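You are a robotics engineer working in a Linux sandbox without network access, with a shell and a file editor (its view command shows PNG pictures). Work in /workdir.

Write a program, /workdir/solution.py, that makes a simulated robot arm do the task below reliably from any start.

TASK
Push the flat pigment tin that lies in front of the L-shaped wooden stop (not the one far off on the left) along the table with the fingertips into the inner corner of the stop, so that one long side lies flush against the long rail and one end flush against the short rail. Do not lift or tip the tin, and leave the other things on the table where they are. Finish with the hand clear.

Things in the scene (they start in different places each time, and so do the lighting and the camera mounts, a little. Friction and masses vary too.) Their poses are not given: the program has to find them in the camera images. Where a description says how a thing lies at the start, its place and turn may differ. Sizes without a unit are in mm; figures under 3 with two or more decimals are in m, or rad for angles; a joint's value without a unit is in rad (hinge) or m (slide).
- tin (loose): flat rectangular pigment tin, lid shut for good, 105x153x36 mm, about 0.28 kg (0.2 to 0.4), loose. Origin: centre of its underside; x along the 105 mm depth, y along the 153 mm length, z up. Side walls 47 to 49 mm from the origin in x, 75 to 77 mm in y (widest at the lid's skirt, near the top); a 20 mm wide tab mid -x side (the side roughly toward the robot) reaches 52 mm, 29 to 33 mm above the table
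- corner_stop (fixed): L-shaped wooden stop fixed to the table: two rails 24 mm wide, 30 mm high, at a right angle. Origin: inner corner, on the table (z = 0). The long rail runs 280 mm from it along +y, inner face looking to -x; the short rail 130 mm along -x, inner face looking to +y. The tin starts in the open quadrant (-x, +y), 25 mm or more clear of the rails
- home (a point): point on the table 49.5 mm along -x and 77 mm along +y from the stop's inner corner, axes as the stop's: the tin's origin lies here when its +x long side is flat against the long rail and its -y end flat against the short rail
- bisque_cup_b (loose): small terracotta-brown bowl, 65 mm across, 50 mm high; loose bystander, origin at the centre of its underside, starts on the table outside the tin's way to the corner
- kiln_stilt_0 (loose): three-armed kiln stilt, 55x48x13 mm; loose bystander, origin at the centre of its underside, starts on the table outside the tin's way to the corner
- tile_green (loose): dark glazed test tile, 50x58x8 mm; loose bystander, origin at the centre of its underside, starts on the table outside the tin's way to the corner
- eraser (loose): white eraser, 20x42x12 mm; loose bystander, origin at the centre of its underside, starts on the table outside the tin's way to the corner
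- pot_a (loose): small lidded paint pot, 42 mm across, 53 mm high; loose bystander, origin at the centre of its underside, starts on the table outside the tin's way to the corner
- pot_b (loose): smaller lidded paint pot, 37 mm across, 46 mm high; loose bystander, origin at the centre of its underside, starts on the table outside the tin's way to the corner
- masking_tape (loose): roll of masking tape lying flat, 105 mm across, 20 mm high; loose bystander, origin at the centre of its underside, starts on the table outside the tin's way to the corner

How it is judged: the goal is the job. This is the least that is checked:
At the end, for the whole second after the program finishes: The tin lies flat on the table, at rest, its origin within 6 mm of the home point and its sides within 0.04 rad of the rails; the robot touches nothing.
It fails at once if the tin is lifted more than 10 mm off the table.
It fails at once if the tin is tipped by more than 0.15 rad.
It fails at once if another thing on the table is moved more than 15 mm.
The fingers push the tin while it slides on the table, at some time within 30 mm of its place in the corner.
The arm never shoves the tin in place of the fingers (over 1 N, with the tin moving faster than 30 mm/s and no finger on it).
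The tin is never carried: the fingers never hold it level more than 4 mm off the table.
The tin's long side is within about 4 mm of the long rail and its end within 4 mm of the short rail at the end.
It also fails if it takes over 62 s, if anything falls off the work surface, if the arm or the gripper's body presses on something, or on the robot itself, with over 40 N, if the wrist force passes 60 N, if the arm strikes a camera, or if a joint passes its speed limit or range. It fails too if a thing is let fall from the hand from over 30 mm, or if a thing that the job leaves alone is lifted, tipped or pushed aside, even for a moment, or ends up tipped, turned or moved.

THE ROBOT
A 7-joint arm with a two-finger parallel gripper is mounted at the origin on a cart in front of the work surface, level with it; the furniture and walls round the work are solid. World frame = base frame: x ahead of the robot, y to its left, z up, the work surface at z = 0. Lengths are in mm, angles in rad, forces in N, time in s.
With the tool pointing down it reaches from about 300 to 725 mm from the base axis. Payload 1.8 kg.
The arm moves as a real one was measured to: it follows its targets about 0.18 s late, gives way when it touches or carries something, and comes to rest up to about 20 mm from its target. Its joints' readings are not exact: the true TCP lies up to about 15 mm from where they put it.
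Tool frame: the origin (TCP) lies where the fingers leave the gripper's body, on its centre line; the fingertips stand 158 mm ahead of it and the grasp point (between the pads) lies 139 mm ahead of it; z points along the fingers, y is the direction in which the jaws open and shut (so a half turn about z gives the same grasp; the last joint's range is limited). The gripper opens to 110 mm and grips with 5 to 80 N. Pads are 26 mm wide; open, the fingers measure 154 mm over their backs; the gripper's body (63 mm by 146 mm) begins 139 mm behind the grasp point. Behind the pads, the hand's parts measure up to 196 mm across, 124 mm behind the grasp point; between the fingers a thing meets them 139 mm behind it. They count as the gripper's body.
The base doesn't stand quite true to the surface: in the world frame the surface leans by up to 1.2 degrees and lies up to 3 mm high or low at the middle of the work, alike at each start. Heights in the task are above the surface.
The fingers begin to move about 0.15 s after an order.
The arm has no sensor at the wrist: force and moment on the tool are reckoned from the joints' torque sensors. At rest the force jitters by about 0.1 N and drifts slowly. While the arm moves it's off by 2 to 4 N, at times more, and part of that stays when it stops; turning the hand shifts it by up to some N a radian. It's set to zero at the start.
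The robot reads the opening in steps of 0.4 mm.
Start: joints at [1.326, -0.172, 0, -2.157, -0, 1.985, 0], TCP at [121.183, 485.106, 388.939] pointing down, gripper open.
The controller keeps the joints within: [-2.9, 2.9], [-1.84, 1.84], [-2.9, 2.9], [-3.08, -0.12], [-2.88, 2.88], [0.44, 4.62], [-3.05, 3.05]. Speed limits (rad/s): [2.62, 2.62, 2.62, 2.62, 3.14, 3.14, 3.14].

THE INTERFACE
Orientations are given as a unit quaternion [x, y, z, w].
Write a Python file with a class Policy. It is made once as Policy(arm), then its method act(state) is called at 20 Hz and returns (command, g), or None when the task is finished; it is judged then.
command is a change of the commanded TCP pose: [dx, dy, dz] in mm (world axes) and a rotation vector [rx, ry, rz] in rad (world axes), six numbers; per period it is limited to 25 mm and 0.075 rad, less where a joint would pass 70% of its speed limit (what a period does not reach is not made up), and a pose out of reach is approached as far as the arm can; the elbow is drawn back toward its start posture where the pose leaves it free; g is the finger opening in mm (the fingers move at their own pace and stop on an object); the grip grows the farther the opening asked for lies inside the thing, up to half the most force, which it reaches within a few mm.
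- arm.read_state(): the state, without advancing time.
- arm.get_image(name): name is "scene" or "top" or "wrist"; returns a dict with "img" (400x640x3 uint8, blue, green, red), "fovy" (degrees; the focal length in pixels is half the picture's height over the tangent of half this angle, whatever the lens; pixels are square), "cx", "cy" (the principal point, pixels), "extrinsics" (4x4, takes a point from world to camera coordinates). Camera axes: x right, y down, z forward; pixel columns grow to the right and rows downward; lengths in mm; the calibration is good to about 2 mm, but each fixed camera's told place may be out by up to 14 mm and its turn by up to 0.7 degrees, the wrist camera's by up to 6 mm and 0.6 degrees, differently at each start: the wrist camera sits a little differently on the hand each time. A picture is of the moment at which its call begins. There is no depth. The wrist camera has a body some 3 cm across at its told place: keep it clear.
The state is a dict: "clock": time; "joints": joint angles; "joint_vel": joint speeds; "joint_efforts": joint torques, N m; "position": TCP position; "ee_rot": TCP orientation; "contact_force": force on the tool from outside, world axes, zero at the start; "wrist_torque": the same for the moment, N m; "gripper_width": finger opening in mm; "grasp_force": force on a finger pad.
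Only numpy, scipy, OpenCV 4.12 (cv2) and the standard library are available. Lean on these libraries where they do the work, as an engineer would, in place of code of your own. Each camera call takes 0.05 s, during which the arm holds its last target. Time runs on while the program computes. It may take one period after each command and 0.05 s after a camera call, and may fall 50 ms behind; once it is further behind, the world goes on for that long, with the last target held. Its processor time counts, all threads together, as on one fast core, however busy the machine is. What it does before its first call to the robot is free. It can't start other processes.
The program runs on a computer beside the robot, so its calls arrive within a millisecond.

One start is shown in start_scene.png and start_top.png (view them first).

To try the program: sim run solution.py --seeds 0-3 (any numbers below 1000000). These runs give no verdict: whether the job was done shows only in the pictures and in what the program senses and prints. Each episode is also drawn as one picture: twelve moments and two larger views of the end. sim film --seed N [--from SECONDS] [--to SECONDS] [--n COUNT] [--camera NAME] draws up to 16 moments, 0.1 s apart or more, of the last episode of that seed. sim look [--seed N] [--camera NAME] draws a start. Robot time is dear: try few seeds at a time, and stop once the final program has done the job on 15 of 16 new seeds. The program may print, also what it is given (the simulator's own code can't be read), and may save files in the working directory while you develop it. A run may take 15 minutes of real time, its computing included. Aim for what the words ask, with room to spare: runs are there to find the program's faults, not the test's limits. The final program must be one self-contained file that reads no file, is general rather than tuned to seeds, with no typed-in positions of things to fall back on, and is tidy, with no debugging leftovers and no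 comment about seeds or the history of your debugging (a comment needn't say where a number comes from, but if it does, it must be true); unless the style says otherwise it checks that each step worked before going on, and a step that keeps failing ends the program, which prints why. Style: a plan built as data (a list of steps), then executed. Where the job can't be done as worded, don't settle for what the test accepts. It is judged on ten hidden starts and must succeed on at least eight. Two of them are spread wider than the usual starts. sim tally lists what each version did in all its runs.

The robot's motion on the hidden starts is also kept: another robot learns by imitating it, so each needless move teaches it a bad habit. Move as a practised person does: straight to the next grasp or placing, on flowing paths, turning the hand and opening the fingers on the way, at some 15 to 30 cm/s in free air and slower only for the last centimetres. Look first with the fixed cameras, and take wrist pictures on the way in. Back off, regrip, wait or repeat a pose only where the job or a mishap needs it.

View /workdir/start_scene.png

View /workdir/start_top.png

```bash
cd /workdir; ls -la; sim --help; sim run --help; sim look --help; nproc; python3 -V
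```

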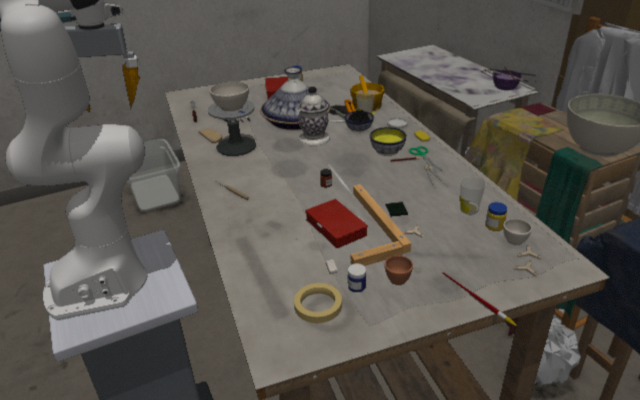

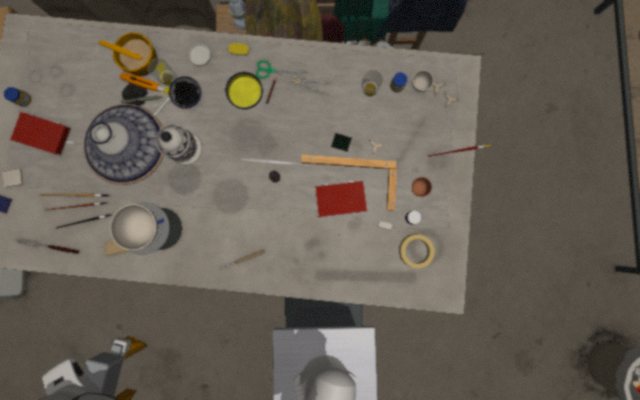

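```text
total 716
drwxr-xr-x  3 agent agent   4096 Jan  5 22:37 .
drwxr-xr-x 23 root  root    4096 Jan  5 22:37 ..
drwxr-xr-x  2 agent agent   4096 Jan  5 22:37 pics
-rw-r--r--  1 agent agent 343947 Jan  1  1970 start_scene.png
-rw-r--r--  1 agent agent 376275 Jan  1  1970 start_top.png
usage: sim [-h] {run,look,film,tally} ...

positional arguments:
  {run,look,film,tally}

options:
  -h, --help            show this help message and exit
usage: sim run [-h] [--seeds SEEDS] [--film] program

positional arguments:
  program

options:
  -h, --help     show this help message and exit
  --seeds SEEDS
  --film
usage: sim look [-h] [--seed SEED] [--camera CAMERA]

options:
  -h, --help       show this help message and exit
  --seed SEED
  --camera CAMERA
4
Python 3.13.15
```

```bash
cd /workdir; mkdir -p data; cat > cap.py <<'E'
import numpy as np, pickle, time, os
class Policy:
    def __init__(s, arm):
        s.arm=arm
    def act(s, st):
        d={n:s.arm.get_image(n) for n in ("scene","top","wrist")}
        d['st']=st
        k=len(os.listdir('data'))
        key=int(abs(d['top']['extrinsics'][0][3])*1000)
        pickle.dump(d,open(f'data/cap_{key}.pkl','wb'))
        np.set_printoptions(precision=3,suppress=True)
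        print(key,st)
        for n in ("scene","top","wrist"):
            print(n,d[n]['fovy'],d[n]['cx'],d[n]['cy'],list(d[n])); print(np.linalg.inv(d[n]['extrinsics']))
        return None
E
time sim run cap.py --seeds 0-1; ls data pics; for i in 2 3 4 5 6 7 8 9 10; do sim look --seed $i --camera top; done
```

```text
seed 0: ran (1.45 s)
  peaks (forces smoothed over 0.04 s; joint_speed as a share of its limit): {'wrist_N': 0.04, 'joint_speed': 0.0}
  printed:
    26828 {'clock': 0.0, 'joints': array([ 1.326, -0.162, -0.   , -2.156,  0.   ,  1.985,  0.   ]), 'joint_vel': array([-0.002, -0.001, -0.002, -0.001,  0.001,  0.003,  0.   ]), 'joint_efforts': array([  0.257, -28.314,   0.13 ,  25.972,   0.77 ,   2.859,  -0.032]), 'position': array([121.353, 485.737, 384.461]), 'ee_rot': array([ 0.788,  0.615, -0.003,  0.003]), 'contact_force': array([0., 0., 0.]), 'wrist_torque': array([-0.004, -0.003, -0.007]), 'grasp_force': 0.0, 'gripper_width': 110.376}
    scene 40.690750298798996 328.74374278129676 197.95335829037606 ['img', 'fovy', 'cx', 'cy', 'extrinsics']
    [[    0.895    -0.259     0.363    15.165]
     [   -0.446    -0.483     0.754 -1099.457]
     [   -0.02     -0.836    -0.548   841.329]
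     [    0.        0.        0.        1.   ]]
    top 50.03266007439834 319.0911568145494 196.39414278641377 ['img', 'fovy', 'cx', 'cy', 'extrinsics']
    [[  -0.003   -0.996    0.086  457.715]
     [  -1.       0.002   -0.015   45.086]
     [   0.015   -0.086   -0.996 1349.658]
     [   0.       0.       0.       1.   ]]
    wrist 49.22655938521964 311.4442716856296 204.27981987006595 ['img', 'fovy', 'cx', 'cy', 'extrinsics']
    [[  0.97   -0.237  -0.055 118.911]
     [ -0.243  -0.945  -0.219 559.823]
     [ -0.      0.225  -0.974 448.825]
     [  0.      0.      0.      1.   ]]
seed 1: ran (1.45 s)
  peaks (forces smoothed over 0.04 s; joint_speed as a share of its limit): {'wrist_N': 0.04, 'joint_speed': 0.0}
  printed:
    27487 {'clock': 0.0, 'joints': array([ 1.326, -0.162, -0.   , -2.156,  0.   ,  1.985, -0.   ]), 'joint_vel': array([-0.002, -0.   ,  0.002,  0.001,  0.001,  0.001,  0.001]), 'joint_efforts': array([  0.259, -28.297,   0.138,  25.992,   0.786,   2.865,  -0.033]), 'position': array([121.354, 485.738, 384.459]), 'ee_rot': array([ 0.788,  0.615, -0.003,  0.003]), 'contact_force': array([0., 0., 0.]), 'wrist_torque': array([ 0.007, -0.015,  0.004]), 'grasp_force': 0.0, 'gripper_width': 110.376}
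    scene 40.690750298798996 328.74374278129676 197.95335829037606 ['img', 'fovy', 'cx', 'cy', 'extrinsics']
    [[    0.899    -0.232     0.372    34.833]
     [   -0.439    -0.495     0.75  -1078.805]
     [    0.01     -0.837    -0.547   836.195]
     [    0.        0.        0.        1.   ]]
    top 50.03266007439834 319.0911568145494 196.39414278641377 ['img', 'fovy', 'cx', 'cy', 'extrinsics']
    [[  -0.019   -0.998    0.063  447.674]
     [  -1.       0.018   -0.015   37.269]
     [   0.014   -0.063   -0.998 1338.856]
     [   0.       0.       0.       1.   ]]
    wrist 49.22655938521964 311.4442716856296 204.27981987006595 ['img', 'fovy', 'cx', 'cy', 'extrinsics']
    [[  0.97   -0.237  -0.055 118.92 ]
     [ -0.243  -0.945  -0.219 559.82 ]
     [ -0.      0.225  -0.974 448.822]
     [  0.      0.      0.      1.   ]]
2 run
data:
cap_26828.pkl
cap_27487.pkl

pics:
picture: /workdir/pics/look_1.png
picture: /workdir/pics/look_2.png
picture: /workdir/pics/look_3.png
picture: /workdir/pics/look_4.png
picture: /workdir/pics/look_5.png
picture: /workdir/pics/look_6.png
picture: /workdir/pics/look_7.png
picture: /workdir/pics/look_8.png
picture: /workdir/pics/look_9.png

real	0m6.911s
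user	0m0.025s
sys	0m0.009s
```

```bash
cd /workdir; python3 -c "
import cv2,numpy as np,pickle
I=[cv2.imread(f'pics/look_{i}.png') for i in range(1,10)]
print(I[0].shape)
I=[cv2.resize(i,(640,400)) for i in I]
cv2.imwrite('m.png',np.vstack([np.hstack(I[i:i+3]) for i in (0,3,6)]))
d=pickle.load(open('data/cap_26828.pkl','rb'))
a=cv2.resize(d['top']['img'][100:300,220:480],None,fx=4,fy=4,interpolation=cv2.INTER_CUBIC)
b=cv2.resize(d['scene']['img'][140:340,240:460],None,fx=4,fy=4,interpolation=cv2.INTER_CUBIC)
cv2.imwrite('m2.png',np.hstack([a,b])); cv2.imwrite('m3.png',d['wrist']['img'])
"
```

View /workdir/m.png

View /workdir/m2.png

View /workdir/m3.png

```text
(400, 640, 3)
```

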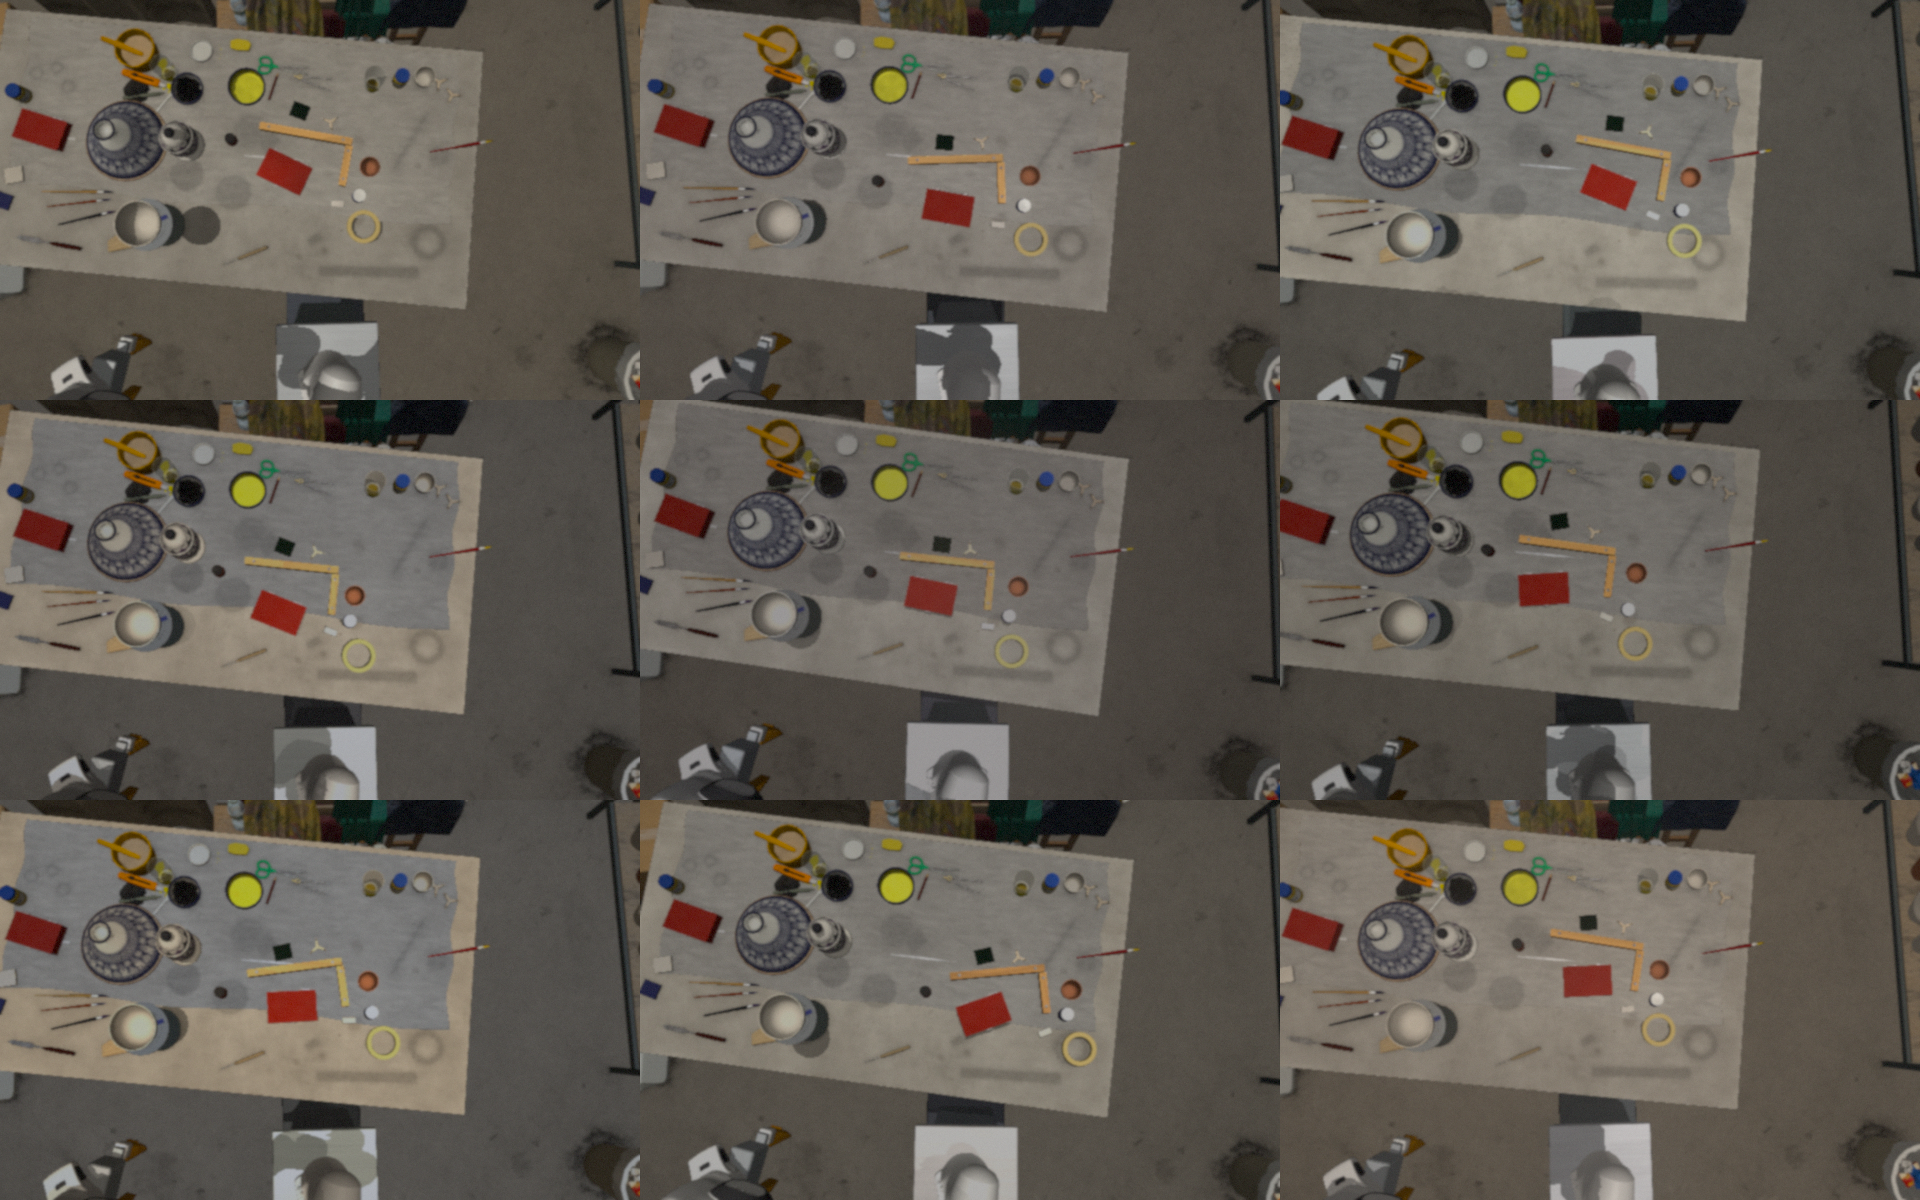

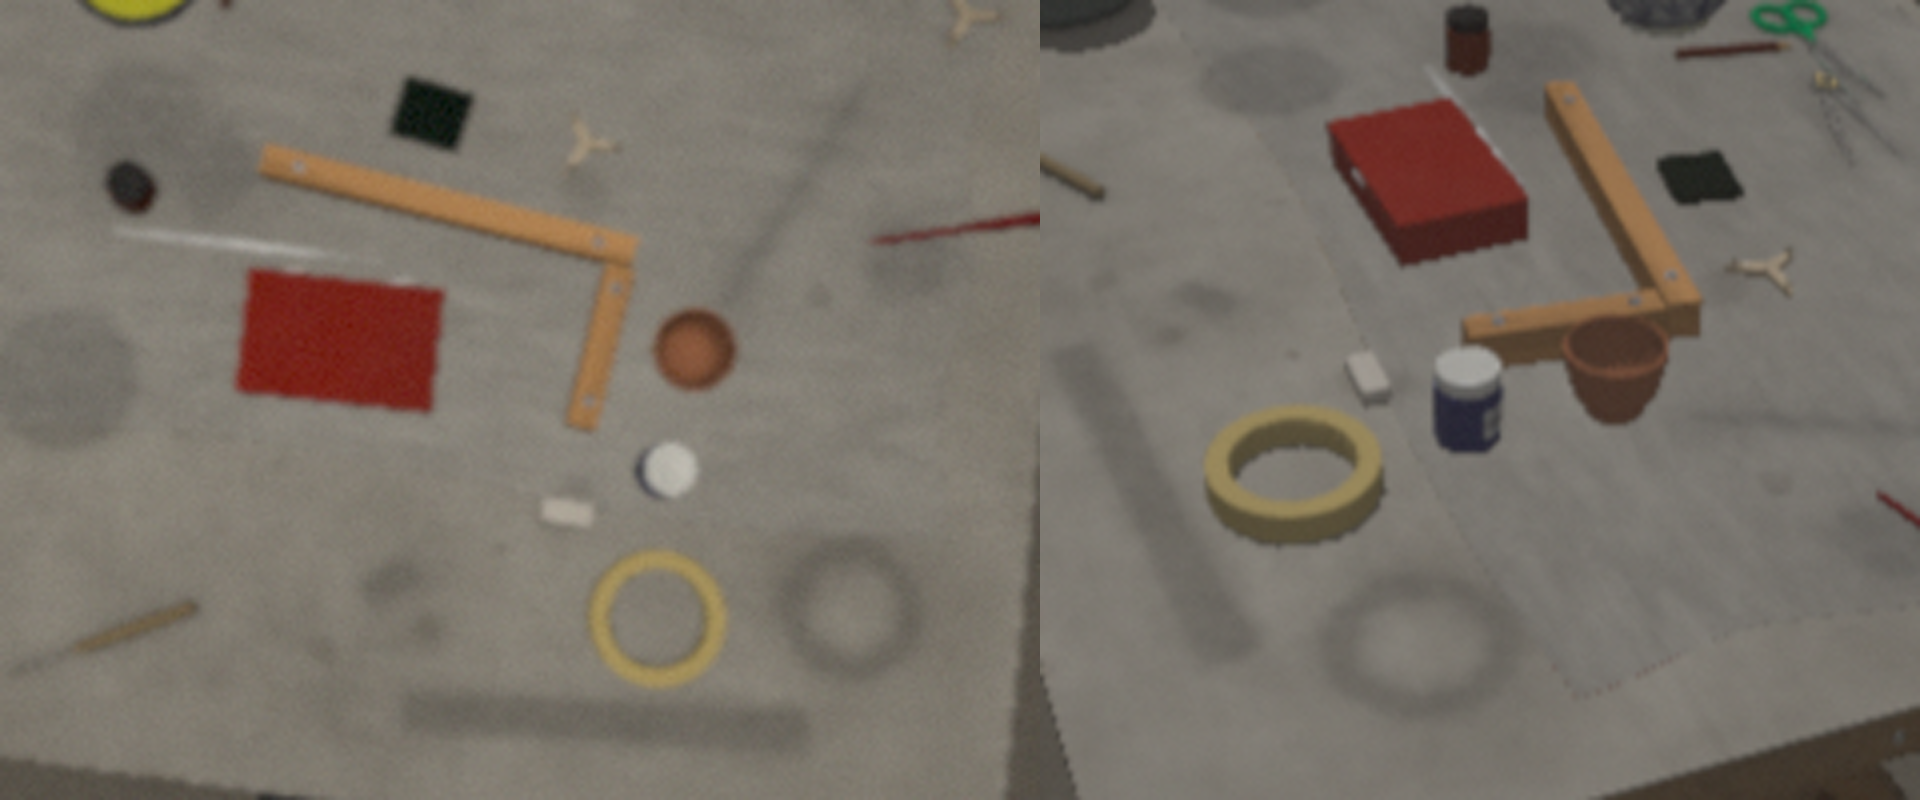

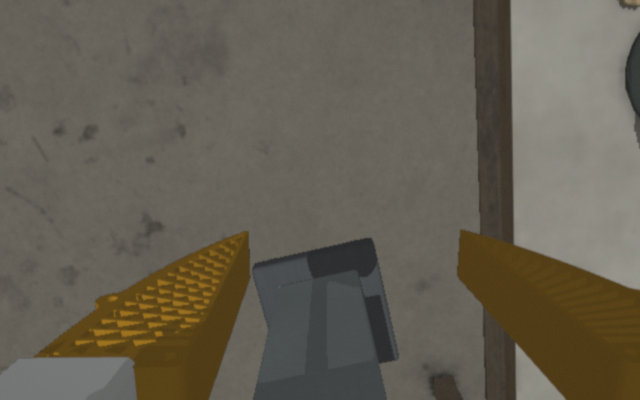

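```bash
cd /workdir; for i in $(seq 11 40); do sim look --seed $i --camera top >/dev/null; done; ls pics | wc -l
cat > vis.py <<'E'
import cv2
import numpy as np
from scipy.optimize import least_squares
from scipy.spatial.transform import Rotation

TIN_HALF = np.array([49.0, 77.0])
TIN_HEIGHT = 36.0
RAIL_WIDTH, RAIL_HEIGHT, LONG_RAIL, SHORT_RAIL = 24.0, 30.0, 280.0, 130.0
STOP_OUTLINE = np.array([[0, 0], [-SHORT_RAIL, 0], [-SHORT_RAIL, -RAIL_WIDTH], [RAIL_WIDTH, -RAIL_WIDTH], [RAIL_WIDTH, LONG_RAIL], [0, LONG_RAIL]])
TIN_OUTLINE = TIN_HALF * np.array([[1, 1], [-1, 1], [-1, -1], [1, -1]])
def rot(a):
    return np.array([[np.cos(a), -np.sin(a)], [np.sin(a), np.cos(a)]])
def place(pose, pts):
    return np.asarray(pts) @ rot(pose[2]).T + pose[:2]
def compose(a, b):
    return np.append(place(a, b[:2]), a[2] + b[2])
def relative(a, b):
    return np.append((b[:2] - a[:2]) @ rot(a[2]), b[2] - a[2])
class View:
    def __init__(self, shot):
        self.img = shot["img"]
        self.focal = self.img.shape[0] / 2 / np.tan(np.radians(shot["fovy"]) / 2)
        self.centre = np.array([shot["cx"], shot["cy"]])
        self.E = np.asarray(shot["extrinsics"])
        self.eye = np.linalg.inv(self.E)[:3, 3]
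    def project(self, xy, z):
        p = xy @ self.E[:3, :2].T + np.multiply.outer(z, self.E[:3, 2]) + self.E[:3, 3]
        return self.focal * p[..., :2] / p[..., 2:] + self.centre
    def sample(self, px):
        return cv2.remap(self.img, px.astype(np.float32), None, cv2.INTER_LINEAR).astype(np.float32)
def redness(c):
    return (c[..., 2] - 2*c[..., 1] + c[...,0]) / (c.sum(-1) + 15)
def woodness(c):
    return (c[..., 1] + c[...,2] - 2*c[..., 0]) / (c.sum(-1) + 15)
def survey(view):
    cell = 4.0
    lo = np.array([200., -550.])
    gx, gy = np.meshgrid(np.arange(lo[0], 950, cell), np.arange(lo[1], 600, cell))
    plan = view.sample(view.project(np.dstack([gx, gy]), 33.0))
    red = (redness(plan) > 0.15).astype(np.uint8)
    red = cv2.morphologyEx(red, cv2.MORPH_OPEN, np.ones((5, 5), np.uint8))
    wood = woodness(plan)
    wood[cv2.dilate(red, np.ones((5,5),np.uint8)) > 0] = np.median(wood)
    best = None
    for c in cv2.findContours(red, cv2.RETR_EXTERNAL, cv2.CHAIN_APPROX_NONE)[0]:
        mid, size, deg = cv2.minAreaRect(c)
        if size[0] > size[1]:
            size, deg = size[::-1], deg + 90
        if np.abs(np.array(size) * cell - 2 * TIN_HALF).max() > 25: continue
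        tin = np.append(lo + cell * np.array(mid), np.radians((deg + 90) % 180 - 90))
        # stop
        ax, ay = np.arange(-160, 360, cell), np.arange(-440, 320, cell)
        grid = np.dstack(np.meshgrid(ax, ay))
        t0 = STOP_OUTLINE.min(0) - 20
        tg = np.dstack(np.meshgrid(*[np.arange(a, b, cell) for a, b in zip(t0, STOP_OUTLINE.max(0) + 22)]))
        templ = np.zeros(tg.shape[:2], np.float32)
        cv2.fillPoly(templ, [np.round((STOP_OUTLINE - t0) / cell).astype(np.int32)], 1.0)
        for a in tin[2] + np.arange(-0.8, 0.81, 0.04):
            m = (place(np.append(tin[:2], a), grid) - lo) / cell
            w = cv2.remap(wood, m.astype(np.float32), None, cv2.INTER_LINEAR, borderMode=cv2.BORDER_REFLECT)
            _, s, _, at = cv2.minMaxLoc(cv2.matchTemplate(w, templ, cv2.TM_CCOEFF_NORMED))
            if best is None or s > best[0]:
                best = s, tin, np.append(place(np.append(tin[:2], a), grid[at[1], at[0]] - t0), a)
    return best
E
cat > t1.py <<'E'
from vis import *
import pickle,time,glob
np.set_printoptions(precision=2,suppress=True)
d=pickle.load(open('data/cap_26828.pkl','rb'))['top']
for i in range(1,40):
    d['img']=cv2.imread(f'pics/look_{i}.png'); t=time.process_time()
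    s,tin,stop=survey(View(d)); print(i,round(s,2),tin,stop,relative(stop,tin)-[-49.5,77,0],round(time.process_time()-t,3))
I=[cv2.imread(f'pics/look_{i}.png')[80:300,160:480] for i in range(10,40)]
cv2.imwrite('m.png',np.vstack([np.hstack(I[i:i+6]) for i in range(0,30,6)]))
E
python3 t1.py
```

View /workdir/m.png

```text
39
1 0.93 [650.   134.    -0.46] [730.67 -55.93  -0.18] [-64.5   95.    -0.28] 0.043
2 0.93 [537.85  60.53  -0.19] [678.06 -89.43   0.01] [-88.5  75.   -0.2] 0.042
3 0.93 [602.26  -2.77  -0.37] [ 692.69 -172.62   -0.17] [-68.5  75.   -0.2] 0.05
4 0.9 [523.52 151.79  -0.38] [645.57 -13.29  -0.1 ] [-88.5   75.    -0.28] 0.055
5 0.93 [575.23 114.15  -0.2 ] [657.32 -60.66  -0.12] [-52.5   87.    -0.08] 0.044
6 0.94 [596. 198.   0.] [703.04  -0.24  -0.12] [-80.5  107.     0.12] 0.044
7 0.9 [542. 110.   0.] [665.43 -28.22   0.12] [-56.5   75.    -0.12] 0.041
8 0.91 [518.16 -48.45   0.34] [ 645.4  -220.97    0.1 ] [-60.5  107.     0.24] 0.041
9 0.93 [621.55  62.61   0.05] [718.29 -89.25  -0.15] [-68.5  59.    0.2] 0.043
10 0.94 [508.    62.    -0.48] [ 598.12 -149.61   -0.24] [-88.5  107.    -0.24] 0.041
11 0.91 [512.64 152.62  -0.43] [610.48  -8.33  -0.19] [-76.5   63.    -0.24] 0.04
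12 0.94 [544.56 165.25  -0.42] [662.53 -35.93  -0.1 ] [-88.5  111.    -0.32] 0.042
13 0.94 [505.49 -66.95   0.29] [ 649.74 -208.42    0.17] [-68.5   87.     0.12] 0.041
14 0.92 [531.2   57.6   -0.32] [ 618.75 -103.21   -0.2 ] [-68.5   63.    -0.12] 0.041
15 0.9 [513.72  62.22   0.12] [617.72 -74.03  -0.08] [-64.5  51.    0.2] 0.04
16 0.92 [510. -48.   0.] [ 631.42 -210.22   -0.08] [-84.5   75.     0.08] 0.04
17 0.9 [560.45 147.93  -0.15] [626.   -27.87  -0.19] [-48.5   83.     0.04] 0.04
18 0.92 [618.27  46.5   -0.18] [ 704.6  -144.94   -0.22] [-76.5   91.     0.04] 0.042
19 0.91 [508.86 108.46   0.29] [636.41 -26.09   0.01] [-76.5   59.     0.28] 0.04
20 0.92 [582.   158.    -0.46] [651.46 -50.6   -0.22] [-64.5  111.    -0.24] 0.041
21 0.92 [480.55  38.28   0.23] [ 607.44 -142.38    0.03] [-72.5 107.    0.2] 0.04
22 0.93 [625.52  36.21  -0.4 ] [ 693.44 -162.18   -0.24] [-64.5   99.    -0.16] 0.041
23 0.93 [512.57 108.98  -0.28] [628.2  -59.57  -0.04] [-72.5   87.    -0.24] 0.04
24 0.93 [470.  84.   0.] [594.7  -68.02  -0.12] [-92.5   59.     0.12] 0.04
25 0.93 [539.53 -41.54  -0.13] [ 656.07 -194.03    0.07] [-56.5  83.   -0.2] 0.04
26 0.92 [603.17  78.14  -0.3 ] [ 679.64 -106.64   -0.14] [-52.5   95.    -0.16] 0.042
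27 0.93 [558.73 153.77   0.07] [662.25 -23.53  -0.21] [-88.5   75.     0.28] 0.04
28 0.91 [441.87  38.74  -0.21] [ 557.99 -105.68   -0.13] [-84.5   51.    -0.08] 0.04
29 0.92 [545.84 -26.67  -0.23] [ 657.44 -205.68    0.01] [-60.5  103.    -0.24] 0.041
30 0.9 [570.35  -0.59  -0.24] [ 678.48 -133.58   -0.04] [-64.5  51.   -0.2] 0.04
31 0.93 [546. 170.   0.] [640.62 -26.19  -0.08] [-60.5  111.     0.08] 0.04
32 0.93 [598.54  86.83  -0.11] [695.05 -76.83  -0.11] [-64.5  75.   -0. ] 0.041
33 0.92 [557.58 225.34   0.31] [690.9   57.75   0.07] [-72.5   99.     0.24] 0.041
34 0.91 [ 447.45 -110.93    0.41] [ 605.13 -213.72    0.17] [-88.5   51.     0.24] 0.041
35 0.92 [537.62   6.27   0.17] [ 639.34 -161.81   -0.07] [-64.5   83.     0.24] 0.041
36 0.93 [553.69 118.46  -0.2 ] [686.22 -32.03   0.04] [-76.5   79.    -0.24] 0.04
37 0.93 [579.95  87.23   0.04] [690.95 -40.6    0.04] [-56.5  55.   -0. ] 0.041
38 0.91 [537.71 186.26  -0.27] [636.38  -1.26  -0.11] [-68.5   99.    -0.16] 0.04
39 0.93 [610.61  62.69  -0.35] [ 679.01 -146.27   -0.23] [-64.5  111.    -0.12] 0.04
```

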